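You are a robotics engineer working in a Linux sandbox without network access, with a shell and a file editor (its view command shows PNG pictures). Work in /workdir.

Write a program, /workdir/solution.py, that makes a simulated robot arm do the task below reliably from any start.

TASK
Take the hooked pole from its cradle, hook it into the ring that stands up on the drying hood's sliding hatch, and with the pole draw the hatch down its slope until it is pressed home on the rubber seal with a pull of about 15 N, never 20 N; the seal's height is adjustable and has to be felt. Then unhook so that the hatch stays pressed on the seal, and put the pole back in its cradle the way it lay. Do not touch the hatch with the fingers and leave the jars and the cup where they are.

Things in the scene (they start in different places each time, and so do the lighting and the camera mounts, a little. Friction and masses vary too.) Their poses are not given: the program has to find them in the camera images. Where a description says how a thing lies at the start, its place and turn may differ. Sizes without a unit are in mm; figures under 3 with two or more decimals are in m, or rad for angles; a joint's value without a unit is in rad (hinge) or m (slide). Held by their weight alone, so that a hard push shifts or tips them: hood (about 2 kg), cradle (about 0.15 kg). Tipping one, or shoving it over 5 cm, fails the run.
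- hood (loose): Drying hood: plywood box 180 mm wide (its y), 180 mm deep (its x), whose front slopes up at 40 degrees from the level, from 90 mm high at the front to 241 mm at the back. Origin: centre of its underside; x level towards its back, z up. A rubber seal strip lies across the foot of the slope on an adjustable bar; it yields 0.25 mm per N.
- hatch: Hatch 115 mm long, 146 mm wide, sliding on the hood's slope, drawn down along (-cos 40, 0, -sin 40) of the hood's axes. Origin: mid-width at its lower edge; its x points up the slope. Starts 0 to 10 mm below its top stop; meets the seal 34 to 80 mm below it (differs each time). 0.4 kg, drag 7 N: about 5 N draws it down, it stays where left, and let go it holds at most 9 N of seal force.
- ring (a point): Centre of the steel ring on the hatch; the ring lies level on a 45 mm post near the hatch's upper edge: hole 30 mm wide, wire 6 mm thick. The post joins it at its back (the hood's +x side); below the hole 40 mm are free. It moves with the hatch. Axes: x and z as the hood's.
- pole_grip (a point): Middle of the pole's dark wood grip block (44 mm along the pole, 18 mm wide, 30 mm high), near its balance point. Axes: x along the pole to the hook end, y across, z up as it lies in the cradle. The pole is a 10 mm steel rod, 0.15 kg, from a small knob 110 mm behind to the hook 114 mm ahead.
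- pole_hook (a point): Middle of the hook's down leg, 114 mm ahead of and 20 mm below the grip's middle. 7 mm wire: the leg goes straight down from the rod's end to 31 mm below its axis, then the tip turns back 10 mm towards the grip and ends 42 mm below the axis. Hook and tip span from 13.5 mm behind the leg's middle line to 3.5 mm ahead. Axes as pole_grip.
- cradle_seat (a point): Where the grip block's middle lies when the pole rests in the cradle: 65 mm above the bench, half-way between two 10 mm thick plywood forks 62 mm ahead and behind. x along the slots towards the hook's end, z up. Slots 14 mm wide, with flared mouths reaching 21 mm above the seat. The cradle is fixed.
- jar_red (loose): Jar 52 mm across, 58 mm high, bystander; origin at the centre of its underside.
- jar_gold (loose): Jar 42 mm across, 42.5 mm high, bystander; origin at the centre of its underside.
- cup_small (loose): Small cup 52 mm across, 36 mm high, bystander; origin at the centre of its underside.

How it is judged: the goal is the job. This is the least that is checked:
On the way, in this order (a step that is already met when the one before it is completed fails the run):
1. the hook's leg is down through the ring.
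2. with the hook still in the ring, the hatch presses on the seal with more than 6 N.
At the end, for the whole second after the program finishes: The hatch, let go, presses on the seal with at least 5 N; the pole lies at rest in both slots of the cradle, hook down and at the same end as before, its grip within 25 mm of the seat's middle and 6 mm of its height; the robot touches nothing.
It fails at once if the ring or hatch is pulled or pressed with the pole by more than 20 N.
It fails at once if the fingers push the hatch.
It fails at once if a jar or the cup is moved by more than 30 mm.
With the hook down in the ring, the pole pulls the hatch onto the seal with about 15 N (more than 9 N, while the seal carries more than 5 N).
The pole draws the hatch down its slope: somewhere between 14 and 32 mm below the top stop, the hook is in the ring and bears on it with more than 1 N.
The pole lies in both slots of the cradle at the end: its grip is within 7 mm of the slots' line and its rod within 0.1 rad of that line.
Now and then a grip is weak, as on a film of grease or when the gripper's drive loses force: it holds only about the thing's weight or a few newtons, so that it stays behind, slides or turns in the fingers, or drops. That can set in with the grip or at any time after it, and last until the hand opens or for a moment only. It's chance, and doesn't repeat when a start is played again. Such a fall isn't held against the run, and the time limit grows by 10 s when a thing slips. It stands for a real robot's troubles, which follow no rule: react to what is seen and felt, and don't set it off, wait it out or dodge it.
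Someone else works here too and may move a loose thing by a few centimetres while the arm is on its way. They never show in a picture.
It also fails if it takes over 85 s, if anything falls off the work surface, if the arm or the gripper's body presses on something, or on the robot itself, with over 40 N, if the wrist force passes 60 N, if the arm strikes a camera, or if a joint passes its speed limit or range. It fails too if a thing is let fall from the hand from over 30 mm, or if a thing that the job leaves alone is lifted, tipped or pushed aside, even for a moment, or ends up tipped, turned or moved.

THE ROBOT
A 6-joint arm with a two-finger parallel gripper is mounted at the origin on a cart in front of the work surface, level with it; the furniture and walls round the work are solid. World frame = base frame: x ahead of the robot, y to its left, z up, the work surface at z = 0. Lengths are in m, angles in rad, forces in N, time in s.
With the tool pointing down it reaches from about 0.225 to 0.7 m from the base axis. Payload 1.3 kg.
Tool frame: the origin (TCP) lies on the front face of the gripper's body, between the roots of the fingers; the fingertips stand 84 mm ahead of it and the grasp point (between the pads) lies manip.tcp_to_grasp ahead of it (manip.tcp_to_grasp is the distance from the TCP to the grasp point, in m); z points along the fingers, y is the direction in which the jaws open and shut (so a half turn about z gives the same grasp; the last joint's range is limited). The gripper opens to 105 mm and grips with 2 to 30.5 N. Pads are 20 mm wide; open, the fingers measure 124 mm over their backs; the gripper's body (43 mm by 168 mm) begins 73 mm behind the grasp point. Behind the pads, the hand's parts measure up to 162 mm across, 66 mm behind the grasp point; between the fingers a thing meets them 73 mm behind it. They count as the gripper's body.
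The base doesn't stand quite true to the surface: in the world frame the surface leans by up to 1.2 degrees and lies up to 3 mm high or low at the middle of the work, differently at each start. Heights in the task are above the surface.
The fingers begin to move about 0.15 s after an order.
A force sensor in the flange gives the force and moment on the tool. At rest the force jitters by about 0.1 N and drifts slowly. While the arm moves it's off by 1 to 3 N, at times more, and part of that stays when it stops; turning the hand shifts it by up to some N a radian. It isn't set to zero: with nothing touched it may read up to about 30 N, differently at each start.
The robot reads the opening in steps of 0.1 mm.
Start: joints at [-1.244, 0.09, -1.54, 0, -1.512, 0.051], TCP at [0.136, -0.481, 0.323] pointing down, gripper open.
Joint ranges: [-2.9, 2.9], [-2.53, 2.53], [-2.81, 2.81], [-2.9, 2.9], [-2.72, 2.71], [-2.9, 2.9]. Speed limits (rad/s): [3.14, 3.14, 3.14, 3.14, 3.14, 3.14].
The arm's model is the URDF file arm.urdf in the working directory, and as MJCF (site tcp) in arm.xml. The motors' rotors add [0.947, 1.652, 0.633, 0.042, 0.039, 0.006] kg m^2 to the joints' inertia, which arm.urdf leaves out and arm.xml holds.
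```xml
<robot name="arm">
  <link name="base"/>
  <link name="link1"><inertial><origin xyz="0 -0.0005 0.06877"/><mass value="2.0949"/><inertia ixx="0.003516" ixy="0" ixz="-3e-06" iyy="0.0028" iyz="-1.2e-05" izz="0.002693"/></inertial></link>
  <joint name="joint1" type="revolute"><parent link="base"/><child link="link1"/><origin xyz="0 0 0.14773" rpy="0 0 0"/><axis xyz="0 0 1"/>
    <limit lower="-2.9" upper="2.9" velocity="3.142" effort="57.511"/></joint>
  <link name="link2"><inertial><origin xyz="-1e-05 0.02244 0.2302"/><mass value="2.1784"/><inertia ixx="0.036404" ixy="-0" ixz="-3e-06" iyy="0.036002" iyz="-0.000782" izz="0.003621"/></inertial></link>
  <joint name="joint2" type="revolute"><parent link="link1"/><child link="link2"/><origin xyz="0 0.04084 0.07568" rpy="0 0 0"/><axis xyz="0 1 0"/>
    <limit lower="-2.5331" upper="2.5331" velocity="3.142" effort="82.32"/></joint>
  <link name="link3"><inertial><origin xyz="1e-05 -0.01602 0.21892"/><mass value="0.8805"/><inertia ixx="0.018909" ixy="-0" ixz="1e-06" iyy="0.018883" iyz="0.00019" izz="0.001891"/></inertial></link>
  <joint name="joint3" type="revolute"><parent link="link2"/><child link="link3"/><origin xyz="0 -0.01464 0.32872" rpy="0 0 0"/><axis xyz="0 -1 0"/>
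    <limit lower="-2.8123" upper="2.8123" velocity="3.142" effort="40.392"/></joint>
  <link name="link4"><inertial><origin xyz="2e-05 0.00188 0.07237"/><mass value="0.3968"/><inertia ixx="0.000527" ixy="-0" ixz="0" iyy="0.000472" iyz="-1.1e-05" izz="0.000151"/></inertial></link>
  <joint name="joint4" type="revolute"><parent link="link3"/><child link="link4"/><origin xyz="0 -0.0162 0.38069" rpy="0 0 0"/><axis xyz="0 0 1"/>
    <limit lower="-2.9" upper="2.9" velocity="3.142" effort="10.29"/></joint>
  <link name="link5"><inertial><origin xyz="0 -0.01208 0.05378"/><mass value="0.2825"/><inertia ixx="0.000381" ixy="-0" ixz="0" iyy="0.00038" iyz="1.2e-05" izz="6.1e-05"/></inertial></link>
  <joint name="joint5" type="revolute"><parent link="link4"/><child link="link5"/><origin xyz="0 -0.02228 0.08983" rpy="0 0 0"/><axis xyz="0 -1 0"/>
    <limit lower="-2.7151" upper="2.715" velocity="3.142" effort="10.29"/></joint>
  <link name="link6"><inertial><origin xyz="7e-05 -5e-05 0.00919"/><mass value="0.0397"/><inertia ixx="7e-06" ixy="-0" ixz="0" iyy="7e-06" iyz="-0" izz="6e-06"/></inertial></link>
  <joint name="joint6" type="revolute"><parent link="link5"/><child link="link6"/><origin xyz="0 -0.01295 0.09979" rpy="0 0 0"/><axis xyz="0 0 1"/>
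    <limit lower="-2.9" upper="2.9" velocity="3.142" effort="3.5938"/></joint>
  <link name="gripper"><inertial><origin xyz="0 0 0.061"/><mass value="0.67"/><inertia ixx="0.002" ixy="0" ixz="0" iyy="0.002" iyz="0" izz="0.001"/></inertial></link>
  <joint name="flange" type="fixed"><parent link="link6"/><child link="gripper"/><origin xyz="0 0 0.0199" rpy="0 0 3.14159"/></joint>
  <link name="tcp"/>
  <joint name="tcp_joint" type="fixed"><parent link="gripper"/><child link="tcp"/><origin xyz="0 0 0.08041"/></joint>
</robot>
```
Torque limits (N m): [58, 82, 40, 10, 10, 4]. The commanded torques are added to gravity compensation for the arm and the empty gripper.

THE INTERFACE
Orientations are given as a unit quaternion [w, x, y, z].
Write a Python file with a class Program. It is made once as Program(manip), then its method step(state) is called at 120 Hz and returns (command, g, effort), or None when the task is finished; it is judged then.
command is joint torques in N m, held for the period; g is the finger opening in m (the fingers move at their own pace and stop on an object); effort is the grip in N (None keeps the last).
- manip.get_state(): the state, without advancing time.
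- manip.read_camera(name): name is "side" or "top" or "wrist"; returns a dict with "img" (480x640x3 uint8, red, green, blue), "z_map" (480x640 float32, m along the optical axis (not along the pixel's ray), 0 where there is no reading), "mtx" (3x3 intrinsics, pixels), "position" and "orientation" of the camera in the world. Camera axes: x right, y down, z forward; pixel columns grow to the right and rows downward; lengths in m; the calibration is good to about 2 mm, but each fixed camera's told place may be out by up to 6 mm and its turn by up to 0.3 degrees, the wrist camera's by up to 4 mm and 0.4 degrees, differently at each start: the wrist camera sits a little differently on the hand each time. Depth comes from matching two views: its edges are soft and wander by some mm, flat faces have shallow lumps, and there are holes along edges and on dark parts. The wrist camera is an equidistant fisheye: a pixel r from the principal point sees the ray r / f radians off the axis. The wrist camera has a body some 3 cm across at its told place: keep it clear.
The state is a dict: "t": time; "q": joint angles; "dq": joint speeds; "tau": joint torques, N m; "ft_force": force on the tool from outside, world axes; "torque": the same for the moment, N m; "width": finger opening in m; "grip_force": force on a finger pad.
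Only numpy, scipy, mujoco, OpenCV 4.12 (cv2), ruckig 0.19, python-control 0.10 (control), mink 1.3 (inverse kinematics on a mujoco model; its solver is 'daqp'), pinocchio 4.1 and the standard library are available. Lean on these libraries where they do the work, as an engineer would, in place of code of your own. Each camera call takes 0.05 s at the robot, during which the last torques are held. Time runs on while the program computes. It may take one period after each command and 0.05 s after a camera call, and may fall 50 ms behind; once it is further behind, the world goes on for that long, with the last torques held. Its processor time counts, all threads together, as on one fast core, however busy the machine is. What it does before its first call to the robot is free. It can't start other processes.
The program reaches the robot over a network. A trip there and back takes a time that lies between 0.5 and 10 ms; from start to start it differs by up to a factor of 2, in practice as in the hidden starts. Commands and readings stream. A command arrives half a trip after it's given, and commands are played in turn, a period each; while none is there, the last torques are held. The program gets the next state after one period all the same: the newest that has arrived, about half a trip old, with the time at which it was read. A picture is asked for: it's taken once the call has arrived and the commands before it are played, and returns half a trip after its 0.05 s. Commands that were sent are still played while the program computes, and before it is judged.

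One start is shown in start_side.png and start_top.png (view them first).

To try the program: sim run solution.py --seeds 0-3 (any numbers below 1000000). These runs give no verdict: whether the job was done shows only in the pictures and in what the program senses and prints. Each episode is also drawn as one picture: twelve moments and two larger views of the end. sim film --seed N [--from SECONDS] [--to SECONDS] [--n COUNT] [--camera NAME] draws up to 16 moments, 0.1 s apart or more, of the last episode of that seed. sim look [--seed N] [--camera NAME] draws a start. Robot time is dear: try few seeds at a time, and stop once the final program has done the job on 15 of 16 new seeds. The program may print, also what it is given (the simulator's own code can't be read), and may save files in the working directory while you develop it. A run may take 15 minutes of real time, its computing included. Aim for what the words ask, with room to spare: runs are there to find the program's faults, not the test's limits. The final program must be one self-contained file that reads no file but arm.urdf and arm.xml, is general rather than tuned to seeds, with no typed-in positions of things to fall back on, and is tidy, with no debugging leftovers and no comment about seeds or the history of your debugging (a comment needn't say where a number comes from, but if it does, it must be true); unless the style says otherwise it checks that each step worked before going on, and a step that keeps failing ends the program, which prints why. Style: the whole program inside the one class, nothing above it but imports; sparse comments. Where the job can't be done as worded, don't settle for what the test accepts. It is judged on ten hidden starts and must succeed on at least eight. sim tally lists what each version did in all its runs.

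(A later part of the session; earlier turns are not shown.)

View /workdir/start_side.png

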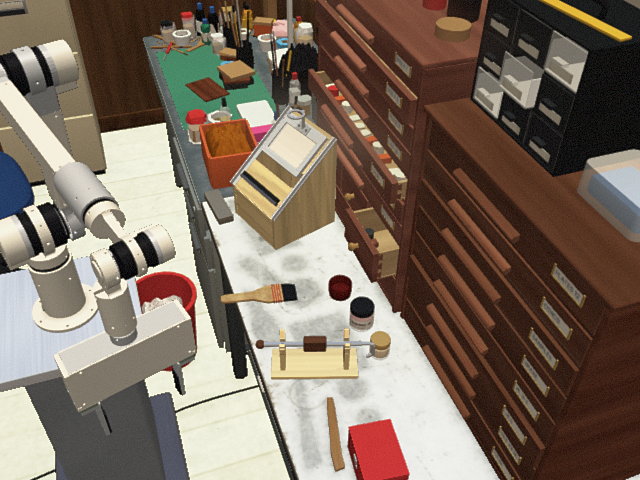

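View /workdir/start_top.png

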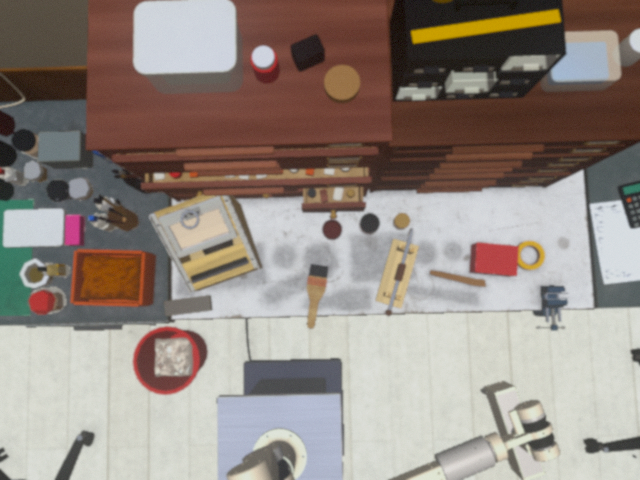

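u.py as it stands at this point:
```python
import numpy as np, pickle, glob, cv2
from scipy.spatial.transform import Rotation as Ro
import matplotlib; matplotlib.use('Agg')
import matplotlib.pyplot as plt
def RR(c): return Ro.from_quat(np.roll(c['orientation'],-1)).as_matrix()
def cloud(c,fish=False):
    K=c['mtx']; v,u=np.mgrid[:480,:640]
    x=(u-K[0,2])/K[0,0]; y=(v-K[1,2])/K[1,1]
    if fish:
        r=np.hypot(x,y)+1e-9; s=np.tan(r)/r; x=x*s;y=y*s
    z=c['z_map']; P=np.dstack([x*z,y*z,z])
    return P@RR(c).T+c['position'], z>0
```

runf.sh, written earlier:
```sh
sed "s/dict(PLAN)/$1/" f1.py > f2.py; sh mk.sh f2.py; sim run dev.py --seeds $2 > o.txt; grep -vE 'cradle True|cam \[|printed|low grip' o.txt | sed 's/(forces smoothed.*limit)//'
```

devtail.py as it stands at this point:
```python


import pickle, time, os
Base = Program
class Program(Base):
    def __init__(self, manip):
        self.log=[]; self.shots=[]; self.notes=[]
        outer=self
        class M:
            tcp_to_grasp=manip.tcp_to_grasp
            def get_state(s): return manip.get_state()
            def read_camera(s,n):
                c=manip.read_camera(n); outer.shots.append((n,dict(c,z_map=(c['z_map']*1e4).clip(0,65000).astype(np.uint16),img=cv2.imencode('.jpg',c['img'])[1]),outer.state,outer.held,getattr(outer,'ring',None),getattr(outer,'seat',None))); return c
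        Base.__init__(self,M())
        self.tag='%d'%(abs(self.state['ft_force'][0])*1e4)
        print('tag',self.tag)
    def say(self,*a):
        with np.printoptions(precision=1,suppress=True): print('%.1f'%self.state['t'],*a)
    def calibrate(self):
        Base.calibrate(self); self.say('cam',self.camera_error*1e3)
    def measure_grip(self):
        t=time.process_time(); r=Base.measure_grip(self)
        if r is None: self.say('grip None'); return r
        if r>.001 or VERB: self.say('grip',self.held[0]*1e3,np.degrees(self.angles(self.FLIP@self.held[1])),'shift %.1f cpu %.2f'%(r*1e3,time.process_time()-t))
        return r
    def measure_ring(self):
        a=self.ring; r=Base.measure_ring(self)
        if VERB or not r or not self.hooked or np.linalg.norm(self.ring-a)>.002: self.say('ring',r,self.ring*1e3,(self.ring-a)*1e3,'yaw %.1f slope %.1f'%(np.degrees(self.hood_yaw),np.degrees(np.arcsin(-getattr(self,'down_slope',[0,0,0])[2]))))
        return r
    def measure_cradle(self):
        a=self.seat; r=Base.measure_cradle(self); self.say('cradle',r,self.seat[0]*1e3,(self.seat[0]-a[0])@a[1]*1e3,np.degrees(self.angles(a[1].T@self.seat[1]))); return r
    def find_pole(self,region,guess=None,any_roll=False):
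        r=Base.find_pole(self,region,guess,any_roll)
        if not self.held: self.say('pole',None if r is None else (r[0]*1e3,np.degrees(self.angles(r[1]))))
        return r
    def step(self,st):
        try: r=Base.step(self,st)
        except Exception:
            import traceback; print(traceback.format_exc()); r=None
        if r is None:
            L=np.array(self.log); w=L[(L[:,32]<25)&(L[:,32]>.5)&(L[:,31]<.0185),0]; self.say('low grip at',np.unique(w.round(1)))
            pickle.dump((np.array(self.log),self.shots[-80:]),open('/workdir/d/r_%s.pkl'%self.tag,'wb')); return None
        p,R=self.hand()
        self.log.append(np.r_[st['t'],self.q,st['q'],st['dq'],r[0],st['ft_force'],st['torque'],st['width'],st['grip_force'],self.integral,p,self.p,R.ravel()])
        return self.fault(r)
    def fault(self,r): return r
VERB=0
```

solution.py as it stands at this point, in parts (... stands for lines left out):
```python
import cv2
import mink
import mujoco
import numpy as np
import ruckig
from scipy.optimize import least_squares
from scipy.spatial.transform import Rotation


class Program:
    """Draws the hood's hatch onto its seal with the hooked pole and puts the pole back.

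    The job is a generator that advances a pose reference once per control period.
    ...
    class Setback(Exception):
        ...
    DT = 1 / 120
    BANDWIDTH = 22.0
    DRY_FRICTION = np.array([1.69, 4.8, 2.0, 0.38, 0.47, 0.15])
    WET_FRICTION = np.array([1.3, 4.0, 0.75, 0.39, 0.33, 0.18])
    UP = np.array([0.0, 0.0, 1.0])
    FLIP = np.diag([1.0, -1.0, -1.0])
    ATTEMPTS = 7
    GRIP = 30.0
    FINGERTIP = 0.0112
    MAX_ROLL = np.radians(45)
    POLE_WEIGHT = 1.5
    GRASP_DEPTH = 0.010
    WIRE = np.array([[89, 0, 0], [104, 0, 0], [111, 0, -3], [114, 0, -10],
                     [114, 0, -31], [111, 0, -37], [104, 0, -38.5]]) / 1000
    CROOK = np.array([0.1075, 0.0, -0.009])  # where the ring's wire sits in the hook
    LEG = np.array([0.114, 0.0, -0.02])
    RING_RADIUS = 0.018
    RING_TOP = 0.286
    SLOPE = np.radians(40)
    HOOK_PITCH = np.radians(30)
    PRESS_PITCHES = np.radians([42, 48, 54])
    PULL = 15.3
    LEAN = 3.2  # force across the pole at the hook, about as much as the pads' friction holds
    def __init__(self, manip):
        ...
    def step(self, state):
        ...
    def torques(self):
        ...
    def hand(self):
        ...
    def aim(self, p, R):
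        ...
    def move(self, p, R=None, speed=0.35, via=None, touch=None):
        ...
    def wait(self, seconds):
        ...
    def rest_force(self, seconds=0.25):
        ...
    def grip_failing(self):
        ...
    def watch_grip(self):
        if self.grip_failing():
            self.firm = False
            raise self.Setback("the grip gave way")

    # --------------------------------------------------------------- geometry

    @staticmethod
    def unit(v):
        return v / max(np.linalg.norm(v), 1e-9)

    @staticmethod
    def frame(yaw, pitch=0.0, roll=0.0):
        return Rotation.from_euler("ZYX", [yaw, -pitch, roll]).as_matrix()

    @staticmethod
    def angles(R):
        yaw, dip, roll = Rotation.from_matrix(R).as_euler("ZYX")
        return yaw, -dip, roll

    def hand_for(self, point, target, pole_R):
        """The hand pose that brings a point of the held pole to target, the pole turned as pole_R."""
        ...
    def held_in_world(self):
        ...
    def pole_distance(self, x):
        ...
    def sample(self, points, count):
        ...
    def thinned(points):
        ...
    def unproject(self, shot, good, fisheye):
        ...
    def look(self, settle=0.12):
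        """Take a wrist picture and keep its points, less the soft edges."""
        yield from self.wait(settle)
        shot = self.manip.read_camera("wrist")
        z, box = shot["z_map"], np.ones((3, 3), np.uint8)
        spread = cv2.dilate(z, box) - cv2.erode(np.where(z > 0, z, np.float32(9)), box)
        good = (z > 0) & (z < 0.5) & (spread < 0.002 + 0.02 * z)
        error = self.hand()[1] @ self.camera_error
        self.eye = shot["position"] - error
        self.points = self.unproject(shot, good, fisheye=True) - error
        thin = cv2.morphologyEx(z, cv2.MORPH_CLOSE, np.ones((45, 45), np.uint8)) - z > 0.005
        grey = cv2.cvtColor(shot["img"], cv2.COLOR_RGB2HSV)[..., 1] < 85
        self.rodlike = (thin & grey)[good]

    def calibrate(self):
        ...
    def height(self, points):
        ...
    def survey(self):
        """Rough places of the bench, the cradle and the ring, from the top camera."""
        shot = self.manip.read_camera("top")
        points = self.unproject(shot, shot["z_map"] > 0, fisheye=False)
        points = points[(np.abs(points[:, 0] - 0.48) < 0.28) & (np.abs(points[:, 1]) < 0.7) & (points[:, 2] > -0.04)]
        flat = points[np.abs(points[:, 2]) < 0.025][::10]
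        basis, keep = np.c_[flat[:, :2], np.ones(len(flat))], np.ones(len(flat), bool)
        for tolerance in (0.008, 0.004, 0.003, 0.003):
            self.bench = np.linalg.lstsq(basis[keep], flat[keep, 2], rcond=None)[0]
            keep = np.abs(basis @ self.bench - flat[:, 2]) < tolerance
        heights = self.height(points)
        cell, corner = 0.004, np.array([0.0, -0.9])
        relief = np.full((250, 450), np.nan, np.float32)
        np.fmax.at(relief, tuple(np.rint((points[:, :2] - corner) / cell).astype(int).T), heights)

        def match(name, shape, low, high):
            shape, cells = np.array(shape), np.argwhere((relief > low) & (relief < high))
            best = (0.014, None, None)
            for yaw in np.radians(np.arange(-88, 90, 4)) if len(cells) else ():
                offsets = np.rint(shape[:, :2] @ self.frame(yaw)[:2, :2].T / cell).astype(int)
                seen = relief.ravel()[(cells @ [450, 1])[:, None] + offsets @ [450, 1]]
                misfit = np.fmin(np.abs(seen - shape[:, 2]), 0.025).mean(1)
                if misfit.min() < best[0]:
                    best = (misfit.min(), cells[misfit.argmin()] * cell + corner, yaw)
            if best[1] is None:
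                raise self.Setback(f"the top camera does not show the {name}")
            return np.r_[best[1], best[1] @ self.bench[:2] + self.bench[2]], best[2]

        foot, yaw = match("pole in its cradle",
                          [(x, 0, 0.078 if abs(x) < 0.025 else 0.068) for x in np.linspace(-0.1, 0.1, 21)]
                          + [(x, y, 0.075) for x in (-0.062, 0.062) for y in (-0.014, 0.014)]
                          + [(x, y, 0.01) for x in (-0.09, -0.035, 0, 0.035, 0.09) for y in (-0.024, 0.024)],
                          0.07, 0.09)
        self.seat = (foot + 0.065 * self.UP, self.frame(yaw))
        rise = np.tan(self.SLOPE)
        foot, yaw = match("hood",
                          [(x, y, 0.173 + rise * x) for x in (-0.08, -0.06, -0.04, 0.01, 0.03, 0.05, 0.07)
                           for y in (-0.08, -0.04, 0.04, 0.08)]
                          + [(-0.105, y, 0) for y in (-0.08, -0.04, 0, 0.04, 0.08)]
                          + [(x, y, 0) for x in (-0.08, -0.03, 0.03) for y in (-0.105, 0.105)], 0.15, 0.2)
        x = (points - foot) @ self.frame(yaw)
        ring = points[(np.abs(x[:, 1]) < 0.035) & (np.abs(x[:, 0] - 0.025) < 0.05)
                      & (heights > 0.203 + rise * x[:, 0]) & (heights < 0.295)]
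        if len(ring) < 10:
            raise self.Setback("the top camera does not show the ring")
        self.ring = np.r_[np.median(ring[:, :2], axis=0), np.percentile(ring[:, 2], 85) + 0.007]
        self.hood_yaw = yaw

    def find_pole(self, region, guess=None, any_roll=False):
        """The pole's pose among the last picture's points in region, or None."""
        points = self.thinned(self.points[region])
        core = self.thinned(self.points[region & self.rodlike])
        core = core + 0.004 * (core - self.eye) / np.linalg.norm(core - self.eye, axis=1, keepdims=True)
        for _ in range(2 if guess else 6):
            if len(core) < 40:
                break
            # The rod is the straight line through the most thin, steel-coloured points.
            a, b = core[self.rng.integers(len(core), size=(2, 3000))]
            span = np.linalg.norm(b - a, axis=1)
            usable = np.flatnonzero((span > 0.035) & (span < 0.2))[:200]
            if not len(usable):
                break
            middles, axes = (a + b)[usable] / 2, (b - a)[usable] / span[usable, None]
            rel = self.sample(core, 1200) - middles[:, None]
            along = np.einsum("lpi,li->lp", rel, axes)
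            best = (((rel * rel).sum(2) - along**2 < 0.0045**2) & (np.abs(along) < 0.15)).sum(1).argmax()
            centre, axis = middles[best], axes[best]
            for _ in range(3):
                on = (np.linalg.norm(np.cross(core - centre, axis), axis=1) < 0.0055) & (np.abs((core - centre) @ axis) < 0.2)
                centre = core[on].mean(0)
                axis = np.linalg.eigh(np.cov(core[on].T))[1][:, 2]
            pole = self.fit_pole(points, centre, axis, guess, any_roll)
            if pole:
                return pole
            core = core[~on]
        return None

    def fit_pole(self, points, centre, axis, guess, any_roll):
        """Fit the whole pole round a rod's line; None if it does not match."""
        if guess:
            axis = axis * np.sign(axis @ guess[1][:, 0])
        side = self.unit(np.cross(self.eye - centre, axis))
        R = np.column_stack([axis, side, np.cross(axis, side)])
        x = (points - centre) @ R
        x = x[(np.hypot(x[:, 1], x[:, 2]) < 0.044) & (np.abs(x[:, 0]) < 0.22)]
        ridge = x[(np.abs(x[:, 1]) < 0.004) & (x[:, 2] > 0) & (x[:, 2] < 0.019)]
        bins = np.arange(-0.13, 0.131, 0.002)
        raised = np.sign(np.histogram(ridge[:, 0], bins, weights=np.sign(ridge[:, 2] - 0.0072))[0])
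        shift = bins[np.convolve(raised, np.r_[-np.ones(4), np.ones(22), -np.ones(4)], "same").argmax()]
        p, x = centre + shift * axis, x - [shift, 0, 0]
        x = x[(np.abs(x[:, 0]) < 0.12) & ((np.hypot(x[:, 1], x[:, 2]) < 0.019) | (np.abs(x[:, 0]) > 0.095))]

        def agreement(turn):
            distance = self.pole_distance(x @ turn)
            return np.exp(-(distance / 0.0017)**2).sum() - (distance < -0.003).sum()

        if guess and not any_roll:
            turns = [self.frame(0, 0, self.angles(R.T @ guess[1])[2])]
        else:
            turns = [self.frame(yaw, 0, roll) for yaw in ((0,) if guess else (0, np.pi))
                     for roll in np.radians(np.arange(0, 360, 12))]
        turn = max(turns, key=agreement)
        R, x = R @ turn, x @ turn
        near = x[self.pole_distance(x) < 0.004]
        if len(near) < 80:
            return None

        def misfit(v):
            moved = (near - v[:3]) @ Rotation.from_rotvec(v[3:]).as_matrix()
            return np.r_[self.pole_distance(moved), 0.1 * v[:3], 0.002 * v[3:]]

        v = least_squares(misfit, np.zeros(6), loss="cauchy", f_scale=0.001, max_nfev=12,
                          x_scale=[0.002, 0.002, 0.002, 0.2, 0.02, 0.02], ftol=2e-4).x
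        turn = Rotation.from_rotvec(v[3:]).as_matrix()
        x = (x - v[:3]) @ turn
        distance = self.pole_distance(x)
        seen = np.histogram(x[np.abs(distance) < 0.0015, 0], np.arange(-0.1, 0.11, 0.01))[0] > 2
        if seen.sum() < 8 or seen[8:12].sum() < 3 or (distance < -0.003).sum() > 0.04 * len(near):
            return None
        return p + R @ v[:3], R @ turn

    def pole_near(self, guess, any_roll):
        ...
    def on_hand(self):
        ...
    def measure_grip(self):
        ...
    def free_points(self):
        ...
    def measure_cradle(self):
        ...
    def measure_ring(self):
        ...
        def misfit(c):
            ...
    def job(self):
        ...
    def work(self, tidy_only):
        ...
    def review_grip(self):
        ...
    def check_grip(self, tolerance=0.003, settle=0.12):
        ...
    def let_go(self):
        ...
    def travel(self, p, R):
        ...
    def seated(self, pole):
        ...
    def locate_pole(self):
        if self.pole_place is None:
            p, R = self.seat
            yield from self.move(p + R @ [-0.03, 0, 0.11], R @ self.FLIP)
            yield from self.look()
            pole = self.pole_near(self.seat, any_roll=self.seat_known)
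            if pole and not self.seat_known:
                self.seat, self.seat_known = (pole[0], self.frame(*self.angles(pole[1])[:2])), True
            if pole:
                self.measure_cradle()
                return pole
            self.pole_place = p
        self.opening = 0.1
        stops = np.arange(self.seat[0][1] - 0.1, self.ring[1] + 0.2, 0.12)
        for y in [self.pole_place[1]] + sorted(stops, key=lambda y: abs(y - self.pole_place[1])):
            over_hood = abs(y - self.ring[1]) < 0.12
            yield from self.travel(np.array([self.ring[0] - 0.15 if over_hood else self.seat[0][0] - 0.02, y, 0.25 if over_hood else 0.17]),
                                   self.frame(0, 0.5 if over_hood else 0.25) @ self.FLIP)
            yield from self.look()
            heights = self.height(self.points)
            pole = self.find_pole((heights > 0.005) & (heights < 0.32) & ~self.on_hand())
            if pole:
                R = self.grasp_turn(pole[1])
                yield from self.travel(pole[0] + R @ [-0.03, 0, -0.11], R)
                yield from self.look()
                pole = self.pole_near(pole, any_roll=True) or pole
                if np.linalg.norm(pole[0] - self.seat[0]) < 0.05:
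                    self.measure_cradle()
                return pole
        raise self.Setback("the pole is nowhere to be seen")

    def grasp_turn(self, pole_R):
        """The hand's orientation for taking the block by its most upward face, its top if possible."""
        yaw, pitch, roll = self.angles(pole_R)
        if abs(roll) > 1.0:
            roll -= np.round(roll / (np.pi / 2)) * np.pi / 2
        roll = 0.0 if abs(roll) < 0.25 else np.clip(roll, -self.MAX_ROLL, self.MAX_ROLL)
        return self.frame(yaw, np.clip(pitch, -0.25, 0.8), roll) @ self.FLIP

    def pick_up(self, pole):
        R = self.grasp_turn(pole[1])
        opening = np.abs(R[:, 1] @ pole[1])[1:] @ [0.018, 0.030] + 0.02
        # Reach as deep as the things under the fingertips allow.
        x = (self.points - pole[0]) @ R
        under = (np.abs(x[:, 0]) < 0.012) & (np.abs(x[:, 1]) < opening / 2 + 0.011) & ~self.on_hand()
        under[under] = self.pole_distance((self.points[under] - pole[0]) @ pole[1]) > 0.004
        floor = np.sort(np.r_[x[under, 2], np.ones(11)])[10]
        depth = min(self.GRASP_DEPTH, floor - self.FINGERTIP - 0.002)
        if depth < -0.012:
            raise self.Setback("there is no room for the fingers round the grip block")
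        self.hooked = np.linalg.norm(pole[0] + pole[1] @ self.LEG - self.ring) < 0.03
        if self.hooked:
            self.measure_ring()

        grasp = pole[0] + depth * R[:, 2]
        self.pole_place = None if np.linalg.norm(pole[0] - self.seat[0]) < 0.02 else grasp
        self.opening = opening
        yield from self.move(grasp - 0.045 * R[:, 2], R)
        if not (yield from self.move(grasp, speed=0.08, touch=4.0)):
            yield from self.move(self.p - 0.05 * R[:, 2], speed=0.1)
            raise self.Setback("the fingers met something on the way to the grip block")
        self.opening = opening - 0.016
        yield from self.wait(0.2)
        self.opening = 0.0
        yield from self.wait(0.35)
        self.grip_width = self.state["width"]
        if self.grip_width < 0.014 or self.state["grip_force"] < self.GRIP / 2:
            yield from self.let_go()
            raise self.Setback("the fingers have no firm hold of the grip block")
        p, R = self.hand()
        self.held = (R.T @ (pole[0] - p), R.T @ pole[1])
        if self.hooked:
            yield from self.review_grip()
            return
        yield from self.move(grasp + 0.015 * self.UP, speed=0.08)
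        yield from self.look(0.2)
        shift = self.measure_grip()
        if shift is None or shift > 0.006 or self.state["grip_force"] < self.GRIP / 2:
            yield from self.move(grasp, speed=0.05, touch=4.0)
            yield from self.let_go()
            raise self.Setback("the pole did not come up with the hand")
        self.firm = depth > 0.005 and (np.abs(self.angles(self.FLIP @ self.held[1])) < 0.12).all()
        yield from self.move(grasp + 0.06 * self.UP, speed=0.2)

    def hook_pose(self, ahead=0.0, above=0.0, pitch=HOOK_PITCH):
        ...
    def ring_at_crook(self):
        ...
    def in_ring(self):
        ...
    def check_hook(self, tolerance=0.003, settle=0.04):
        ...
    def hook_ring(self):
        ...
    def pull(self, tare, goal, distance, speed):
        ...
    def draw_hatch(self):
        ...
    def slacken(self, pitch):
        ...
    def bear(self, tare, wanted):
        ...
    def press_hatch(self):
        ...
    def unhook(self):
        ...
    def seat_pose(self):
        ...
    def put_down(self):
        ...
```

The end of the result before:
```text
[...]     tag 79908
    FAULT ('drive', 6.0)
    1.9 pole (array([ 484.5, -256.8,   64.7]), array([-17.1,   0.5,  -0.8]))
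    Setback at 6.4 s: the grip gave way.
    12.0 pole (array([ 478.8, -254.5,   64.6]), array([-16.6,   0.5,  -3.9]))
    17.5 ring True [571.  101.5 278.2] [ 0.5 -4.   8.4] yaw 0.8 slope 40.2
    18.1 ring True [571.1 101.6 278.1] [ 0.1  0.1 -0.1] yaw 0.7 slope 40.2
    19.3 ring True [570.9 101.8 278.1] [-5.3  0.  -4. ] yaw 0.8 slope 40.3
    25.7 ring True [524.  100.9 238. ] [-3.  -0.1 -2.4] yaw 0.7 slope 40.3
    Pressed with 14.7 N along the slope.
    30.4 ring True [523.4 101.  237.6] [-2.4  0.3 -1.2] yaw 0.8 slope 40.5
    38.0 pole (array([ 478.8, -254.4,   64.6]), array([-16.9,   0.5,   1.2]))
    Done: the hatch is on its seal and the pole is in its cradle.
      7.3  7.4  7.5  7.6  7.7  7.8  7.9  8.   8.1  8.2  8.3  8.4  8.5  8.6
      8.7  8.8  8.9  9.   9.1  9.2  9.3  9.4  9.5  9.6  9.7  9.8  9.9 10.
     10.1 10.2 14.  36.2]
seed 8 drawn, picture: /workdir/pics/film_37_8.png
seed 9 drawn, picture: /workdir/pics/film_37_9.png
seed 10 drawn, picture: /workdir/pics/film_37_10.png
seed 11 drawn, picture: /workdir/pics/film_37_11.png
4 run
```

```bash
cd /workdir; sim film --seed 10 --from 11.4 --to 14.5 --n 8 ; cat >> u.py <<'E'
def load(tag):
    L,shots=pickle.load(open('d/r_%s.pkl'%tag,'rb'))
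    return L,[(s[0],dict(s[1],z_map=s[1]['z_map'].astype(np.float32)/1e4,img=cv2.imdecode(s[1]['img'],1)))+tuple(s[2:]) for s in shots]
E
ls d; python3 - <<'E'
from u import *
L,sh=load('52879');ims=[s[1]['img'] for s in sh if 8<s[2]['t']<13]
cv2.imwrite('a.png',np.hstack(ims)[...,::-1])
E
```

View /workdir/pics/film_37_10.png

View /workdir/a.png

```text
picture: /workdir/pics/part_2_10.png
e_1799214266131.pkl
e_1799214268136.pkl
g_1799214023371.pkl
g_1799214023460.pkl
g_1799214023464.pkl
g_1799214023991.pkl
g_1799214026898.pkl
g_1799214027054.pkl
g_1799214027150.pkl
g_1799214027471.pkl
r_2481.pkl
r_52879.pkl
r_56929.pkl
r_79908.pkl
```

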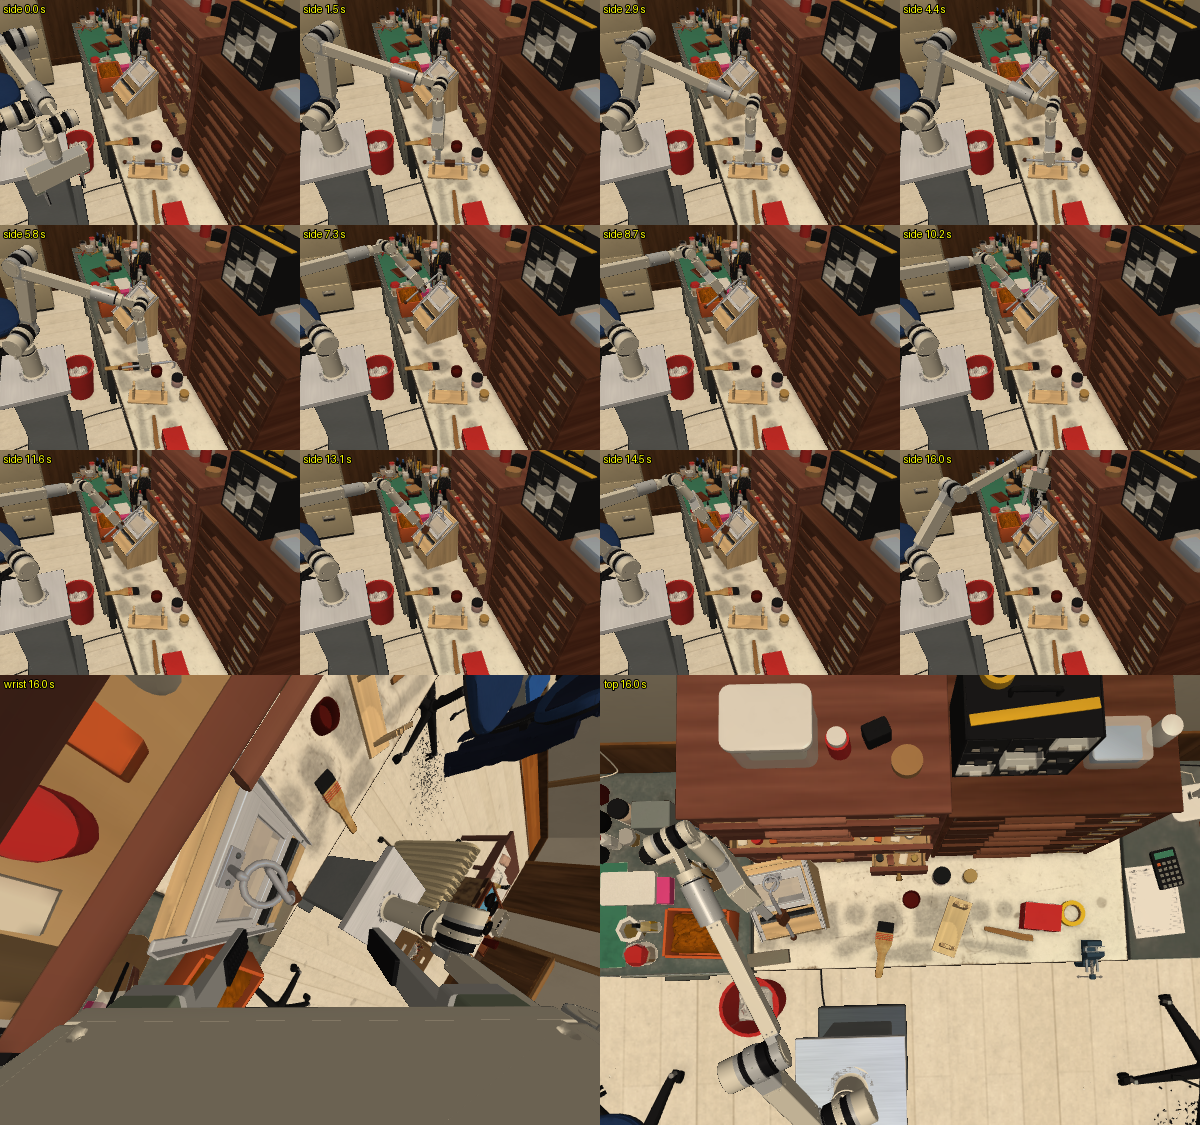

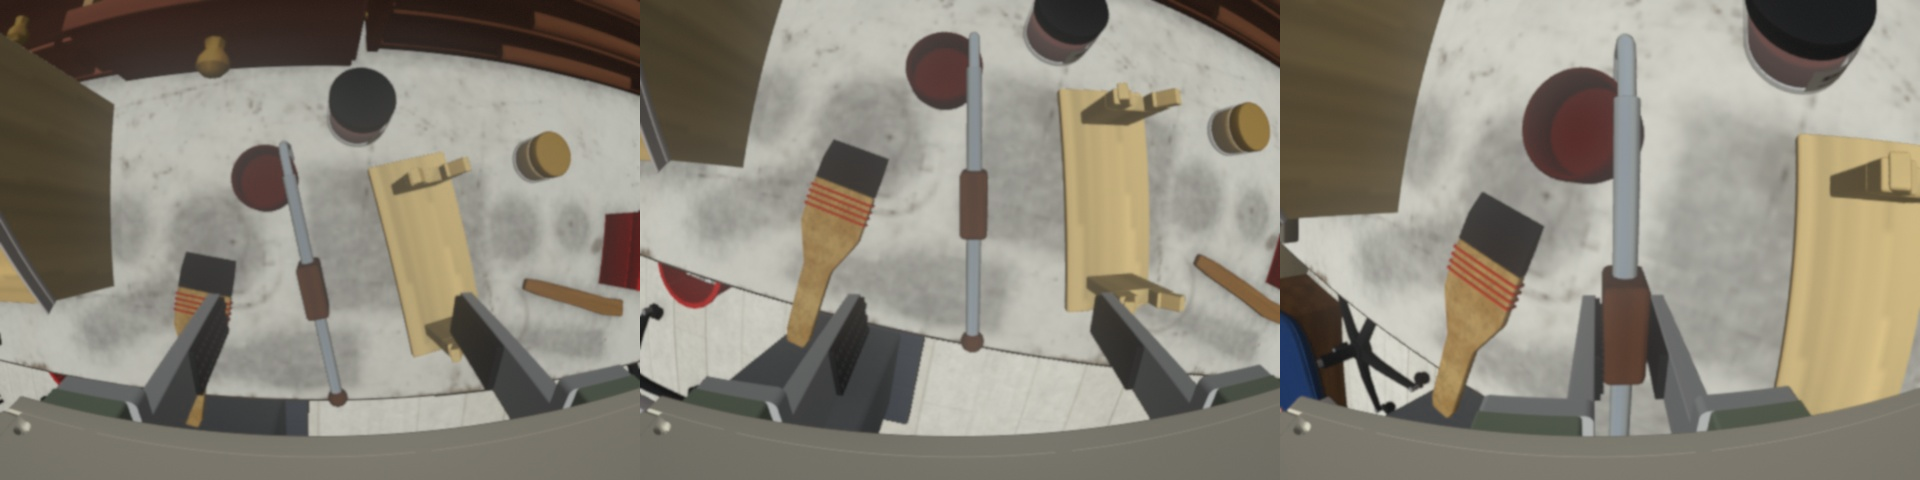

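```bash
cd /workdir; python3 - <<'E'
s=open('solution.py').read()
def rep(a,b):
    global s
    assert s.count(a)==1,a
    s=s.replace(a,b)
rep('''    @staticmethod
    def thinned(points):
        """One point for each 2 mm cell."""
        cells = np.floor(points / 0.002).astype(np.int64) @ [1 << 24, 1 << 12, 1]
        return points[np.unique(cells, return_index=True)[1]]
''','''    def thinned(self, region):
        """Indices of the last picture's points in region, one for each 2 mm cell."""
        index = np.flatnonzero(region)
        cells = np.floor(self.points[index] / 0.002).astype(np.int64) @ [1 << 24, 1 << 12, 1]
        return index[np.unique(cells, return_index=True)[1]]
''')
rep('''        points = self.thinned(self.points[region])
        core = self.thinned(self.points[region & self.rodlike])
''','''        index = self.thinned(region)
        core = self.points[self.thinned(region & self.rodlike)]
''')
rep("self.fit_pole(points, centre,","self.fit_pole(index, centre,")
rep("def fit_pole(self, points, centre,","def fit_pole(self, index, centre,")
rep('''        x = (points - centre) @ R
        x = x[(np.hypot(x[:, 1], x[:, 2]) < 0.044) & (np.abs(x[:, 0]) < 0.22)]
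''','''        x = (self.points[index] - centre) @ R
''')
rep('''        x = x[(np.abs(x[:, 0]) < 0.12) & ((np.hypot(x[:, 1], x[:, 2]) < 0.019) | (np.abs(x[:, 0]) > 0.095))]
''','''        keep = (np.abs(x[:, 0]) < 0.12) & (np.hypot(x[:, 1], x[:, 2]) < np.where(np.abs(x[:, 0]) > 0.095, 0.044, 0.019))
        x, warmth = x[keep], self.warmth[index[keep]]
''')
rep('''        seen = np.histogram(x[np.abs(distance) < 0.0015, 0], np.arange(-0.1, 0.11, 0.01))[0] > 2
        if seen.sum() < 8 or seen[8:12].sum() < 3 or (distance < -0.003).sum() > 0.04 * len(near):
            return None
''','''        on = np.abs(distance) < 0.0018
        block, rod = on & (np.abs(x[:, 0]) < 0.022), on & (np.abs(np.abs(x[:, 0]) - 0.06) < 0.03)
        if block.sum() < 60 or rod.sum() < 40 or (distance < -0.003).sum() > 0.04 * len(near):
            return None
        if np.median(warmth[block]) < 1.2 * np.median(warmth[rod]):
            return None
''')
rep('''        self.rodlike = (thin & grey)[good]
''','''        self.rodlike = (thin & grey)[good]
        self.warmth = (shot["img"][..., 0][good] + 1.0) / (shot["img"][..., 2][good] + 1.0)
''')
rep("range(2 if guess else 6)","range(3 if guess else 8)")
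rep('''        self.hood_yaw = yaw

''','''        self.hood_yaw = yaw
        self.furniture = KDTree(points[(heights > 0.1) & (points[:, 0] > self.ring[0]) & (np.linalg.norm(x[:, :2], axis=1) > 0.13)
                                       | (heights > 0.3) & (points[:, 0] > self.ring[0])])

''')
rep("from scipy.spatial.transform","from scipy.spatial import KDTree\nfrom scipy.spatial.transform")
rep('''                R = self.grasp_turn(pole[1])
                yield from self.travel(pole[0] + R @ [-0.03, 0, -0.11], R)
''','''                R = self.grasp_turn(pole[1])
                view = pole[0] + R @ [-0.02, 0, -0.09]
                if not (self.has_room(view, R) and self.has_room(pole[0], R)):
                    raise self.Setback("the pole lies too near the furniture to be taken")
                yield from self.travel(view, R)
''')
rep('''    def grasp_turn(''','''    def has_room(self, p, R):
        """Whether the gripper's body, the camera and the wrist stay clear of the furniture."""
        balls = np.array([[0, -0.065, -0.09, 0.03], [0, 0.065, -0.09, 0.03], [0, -0.065, -0.13, 0.03],
                          [0, 0.065, -0.13, 0.03], [0.074, -0.01, -0.134, 0.025], [0, 0, -0.2, 0.04], [0, 0, -0.273, 0.055]])
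        centres = p + balls[:, :3] @ R.T
        return (self.furniture.query(centres)[0] > balls[:, 3]).all() and centres[:, 0].max() < self.furniture.data[:, 0].min() + 0.06

    def grasp_turn(''')
open('solution.py','w').write(s)
t=open('devtail.py').read()
t=t.replace("        if not self.held: self.say('pole'","        if not self.held and not guess: pickle.dump((np.array(self.log[:2]),self.shots[:2]+self.shots[-3:]),open('/workdir/d/r_%s_%d.pkl'%(self.tag,self.state['t']),'wb'))\n        if not self.held: self.say('pole'")
t=t.replace("if VERB or not r or not self.hooked or np.linalg.norm(self.ring-a)>.002","if VERB or not r or not self.hooked or np.linalg.norm(self.ring-a)>.008")
open('devtail.py','w').write(t)
E
cat > rp.py <<'E'
from u import *
import solution,time
np.set_printoptions(precision=1,suppress=True)
class M:
    tcp_to_grasp=.0728
    def __init__(s,sh): s.sh=sh; s.cur=sh[0]
    def get_state(s): return s.sh[0][2]
    def read_camera(s,c): return s.sh[1][1] if c=='top' else s.cur[1]
def prog(tag):
    L,sh=load(tag); m=M(sh); p=solution.Program(m); p.step(sh[0][2])
    def see(s): m.cur=s; p.state=s[2]; p.held=s[3]; list(p.look(0))
    return p,sh,see
E
cat > t4.py <<'E'
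from rp import *
p,sh,see=prog('52879')
fig,a=plt.subplots(2,2,figsize=(16,12))
for i,s in enumerate([s for s in sh if 8<s[2]['t']<10]):
    see(s)
    for k in range(4):
        r=p.find_pole((p.height(p.points)>.005)&~p.on_hand());print(r[0]*1e3,np.degrees(p.angles(r[1])))
    R=p.frame(*p.angles(r[1])[:2]);x=(p.points-r[0])@R*1e3
    for j,(lo,hi) in enumerate(((-20,20),(95,120))):
        k=(x[:,0]>lo)&(x[:,0]<hi)&(abs(x[:,1])<45)&(abs(x[:,2])<45);a[i,j].plot(x[k,1],x[k,2],'.',ms=2);a[i,j].set_aspect(1);a[i,j].grid()
    k=(abs(x[:,0]-55)<30)&(abs(x[:,1])<15)&(abs(x[:,2])<15);a[i,0].plot(x[k,1],x[k,2],'.',ms=2)
plt.savefig('a.png',dpi=70)
E
python3 t4.py
```

View /workdir/a.png

```text
[ 457.5 -204.    28.7] [12.1  9.  24.1]
[ 457.5 -204.    28.7] [12.1  9.  24.1]
[ 457.5 -204.    28.7] [12.1  9.  24.2]
[ 457.3 -204.3   28.7] [12.   9.  16.6]
[ 457.2 -204.4   29.1] [11.9  9.  21.5]
[ 457.1 -204.4   29.1] [11.9  9.  21.5]
[ 457.2 -204.4   29.1] [11.9  9.  21.5]
[ 457.2 -204.4   29.1] [11.9  9.  21.6]
```

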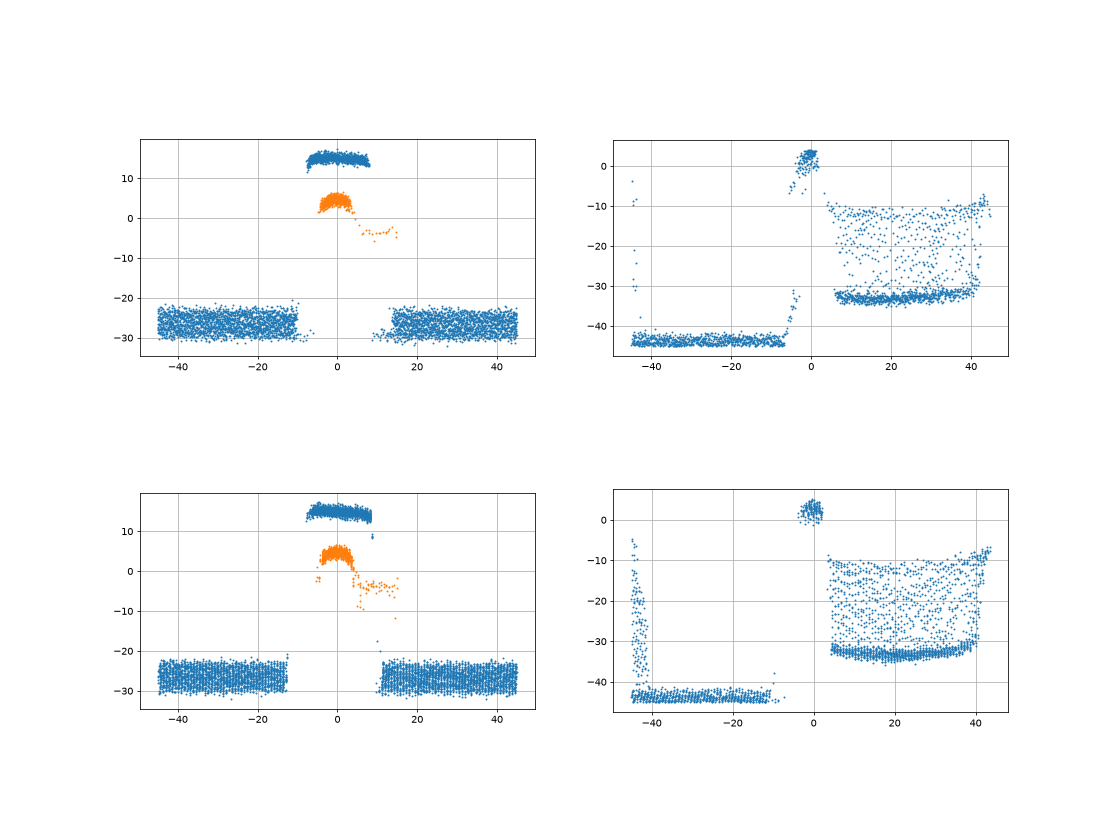

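```bash
cd /workdir; python3 - <<'E'
s=open('solution.py').read()
a='''        keep = (np.abs(x[:, 0]) < 0.12) & (np.hypot(x[:, 1], x[:, 2]) < np.where(np.abs(x[:, 0]) > 0.095, 0.044, 0.019))
'''
b='''        along, steel = np.abs(x[:, 0]), self.rodlike[index]
        reach = np.select([along < 0.03, (along > 0.095) & steel, along > 0.095, steel], [0.019, 0.044, 0.01, 0.01], 0)
        keep = (along < 0.12) & (np.hypot(x[:, 1], x[:, 2]) < reach)
'''
assert a in s
open('solution.py','w').write(s.replace(a,b))
E
python3 t4.py; sh runf.sh "{'34998':('drop',11.5,.25),'43477':('drop',6.7,.25),'66122':('drop',21.9,.25),'22446':('grease',17.5)}" 10,12,14,15
```

```text
[ 457.4 -204.3   28.6] [12.  9. -7.]
[ 457.4 -204.3   28.6] [12.   9.  -6.9]
[ 457.4 -204.3   28.6] [12.   9.  -6.9]
[ 457.4 -204.3   28.6] [12.   9.  -6.9]
[ 457.5 -204.6   29. ] [11.9  8.9  1.7]
[ 457.5 -204.6   29. ] [11.9  8.9  1.6]
[ 457.5 -204.6   29. ] [11.9  8.9  1.6]
[ 457.5 -204.6   29. ] [11.9  8.9  1.6]
seed 10: ran (57.33 s, 1.76 s of it while the program computed)
  peaks : {'wrist_N': 14.14, 'joint_speed': 0.51}
    tag 34998
    FAULT ('drop', 11.5, 0.25)
    1.8 pole (array([ 468.2, -309.2,   67.7]), array([-20.9,  -0.9,  -2.5]))
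    7.6 ring True [584.6 162.1 288.1] [-13.3  -4.8  11.4] yaw 10.1 slope 39.2
    8.1 ring True [584.6 162.2 288.1] [-0.1  0.1  0.1] yaw 10.2 slope 39.2
    10.3 grip [ 2.6  0.2 -8.2] [0.  2.9 0. ] shift 3.9 cpu 0.06
    Setback at 10.3 s: the pole moved in the fingers.
    Setback at 11.7 s: the grip gave way.
    12.0 grip None
    Setback at 12.2 s: the grip gave way.
    14.2 pole (array([503.6, 155. , 200.8]), array([ 10.1,  58.9, -37.5]))
    15.8 pole (array([503.5, 155.8, 199.8]), array([ 10.4,  58.7, -34.1]))
    18.0 grip [ 0.2  0.3 -5.8] [-5.5 11.8 -0. ] shift 2.9 cpu 0.05
    30.9 pole (array([ 465.2, -305.9,   67.9]), array([-15.6,  -0.9,   9. ]))
    36.7 ring True [584.7 162.3 288.1] [-0.3  0.4 -0.3] yaw 10.0 slope 39.3
    37.5 ring True [584.5 162.2 288. ] [-0.2 -0.1 -0. ] yaw 10.0 slope 39.2
    Pressed with 14.7 N along the slope.
    47.0 grip [-0.2  0.3 -9.6] [0.2 1.  0. ] shift 1.1 cpu 0.05
    55.9 pole (array([ 464.8, -305.8,   67.8]), array([-15.4,  -0.9,   5.5]))
    Done: the hatch is on its seal and the pole is in its cradle.
      5.4  5.5  5.6  5.7  5.8  5.9  6.   6.1  6.2  6.3  6.4  6.5  6.6  6.7
      6.8  6.9  7.   7.1  7.2  7.3  7.4  7.5  7.6  7.7  7.8  7.9  8.   8.1
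      8.2  8.3  8.4  8.5  8.6  8.7  8.8  8.9  9.   9.1  9.2  9.3  9.4  9.5
      9.6  9.7  9.8  9.9 10.  10.1 10.2]
seed 12: ran (56.73 s, 9.72 s of it while the program computed)
  peaks : {'wrist_N': 2.53, 'joint_speed': 0.4}
    tag 43477
    FAULT ('drop', 6.7, 0.25)
    1.8 pole (array([ 459.1, -315.2,   69.1]), array([-17.7,   0.8,   3.9]))
    Setback at 7.1 s: the grip gave way.
    9.2 pole None
    10.2 pole (array([451.7,  71.7,  82.8]), array([-0.6, 45.3, 88.6]))
    12.0 pole None
    Setback at 12.0 s: there is no room for the fingers round the grip block.
    13.5 pole (array([451.3,  71.3,  82.4]), array([ -0.2,  45.3, -90.4]))
    15.0 pole None
    Setback at 15.0 s: there is no room for the fingers round the grip block.
    16.4 pole (array([452.3,  72.6,  83.3]), array([-1.4, 45.3, 90.5]))
    18.0 pole None
    Setback at 18.0 s: there is no room for the fingers round the grip block.
    19.5 pole None
    20.5 pole None
    22.4 pole None
    25.1 pole None
    27.6 pole None
    30.9 pole None
    34.7 pole None
    36.2 pole None
    Setback at 36.2 s: the pole is nowhere to be seen.
    39.7 pole None
    40.6 pole None
    42.5 pole None
    45.3 pole (array([447.4, 225.6,  88.5]), array([  9.7,  44.8, -90.4]))
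    46.8 pole None
    Setback at 46.8 s: there is no room for the fingers round the grip block.
    49.3 pole None
    50.3 pole None
    52.1 pole None
    54.9 pole (array([621.5, 230.3, 259.1]), array([-174.1,  -39.5,   87.7]))
    Setback at 54.9 s: the pole lies too near the furniture to be taken.
    Giving up: the pole lies too near the furniture to be taken.
seed 14: ran (46.88 s, 1.02 s of it while the program computed)
  peaks : {'wrist_N': 13.29, 'joint_speed': 0.53}
    tag 66122
    FAULT ('drop', 21.9, 0.25)
    1.7 pole (array([ 449. , -311.6,   67.4]), array([-0.6,  0.6,  2.1]))
    7.4 ring True [571.3  99.6 279.5] [ -6.  -12.7   7.4] yaw 13.8 slope 40.2
    8.1 ring True [571.6  98.9 279.5] [ 0.3 -0.7 -0.1] yaw 13.7 slope 40.3
    Pressed with 14.8 N along the slope.
    Setback at 22.3 s: the grip gave way.
    24.5 pole (array([ 405.1, -246.2,   16.1]), array([ -59.1,    0.4, -177.6]))
    26.1 pole (array([ 406. , -246.1,   16.5]), array([ -59.1,    0.7, -175.9]))
    35.8 pole (array([ 457. , -313.6,   67.6]), array([ -0.7,   0.5, -99.2]))
    45.5 pole (array([ 457.6, -313.7,   67.6]), array([ -0.7,   0.5, -12.4]))
    Done: the hatch is on its seal and the pole is in its cradle.
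seed 15: ran (44.58 s, 1.18 s of it while the program computed)
  peaks : {'wrist_N': 13.29, 'joint_speed': 0.45}
    tag 22446
    FAULT ('grease', 17.5)
    1.7 pole (array([ 475.8, -367.4,   60.3]), array([-7.1, -0.3,  6.3]))
    7.7 ring True [581.4 133.9 283.8] [ -4.9 -10.1   4.2] yaw 0.6 slope 40.1
    8.4 ring True [581.6 133.9 284. ] [0.2 0.  0.2] yaw 0.7 slope 39.9
    9.5 grip [-2.3  0.2 -6.7] [0.  0.7 0. ] shift 4.3 cpu 0.04
    Setback at 9.5 s: the pole moved in the fingers.
    17.9 pole (array([ 476.6, -366.4,   60.4]), array([-7.3, -0.3, -4.6]))
    23.9 ring True [581.6 134.  283.9] [ 0.   0.3 -0.2] yaw 0.8 slope 39.8
    24.6 ring True [581.7 133.8 284.1] [ 0.  -0.2  0.1] yaw 0.8 slope 40.0
    Pressed with 14.8 N along the slope.
    43.2 pole (array([ 476.3, -366.7,   60.4]), array([-7. , -0.3,  5.4]))
    Done: the hatch is on its seal and the pole is in its cradle.
seed 10 drawn, picture: /workdir/pics/film_41_10.png
seed 12 drawn, picture: /workdir/pics/film_41_12.png
seed 14 drawn, picture: /workdir/pics/film_41_14.png
seed 15 drawn, picture: /workdir/pics/film_41_15.png
4 run
```

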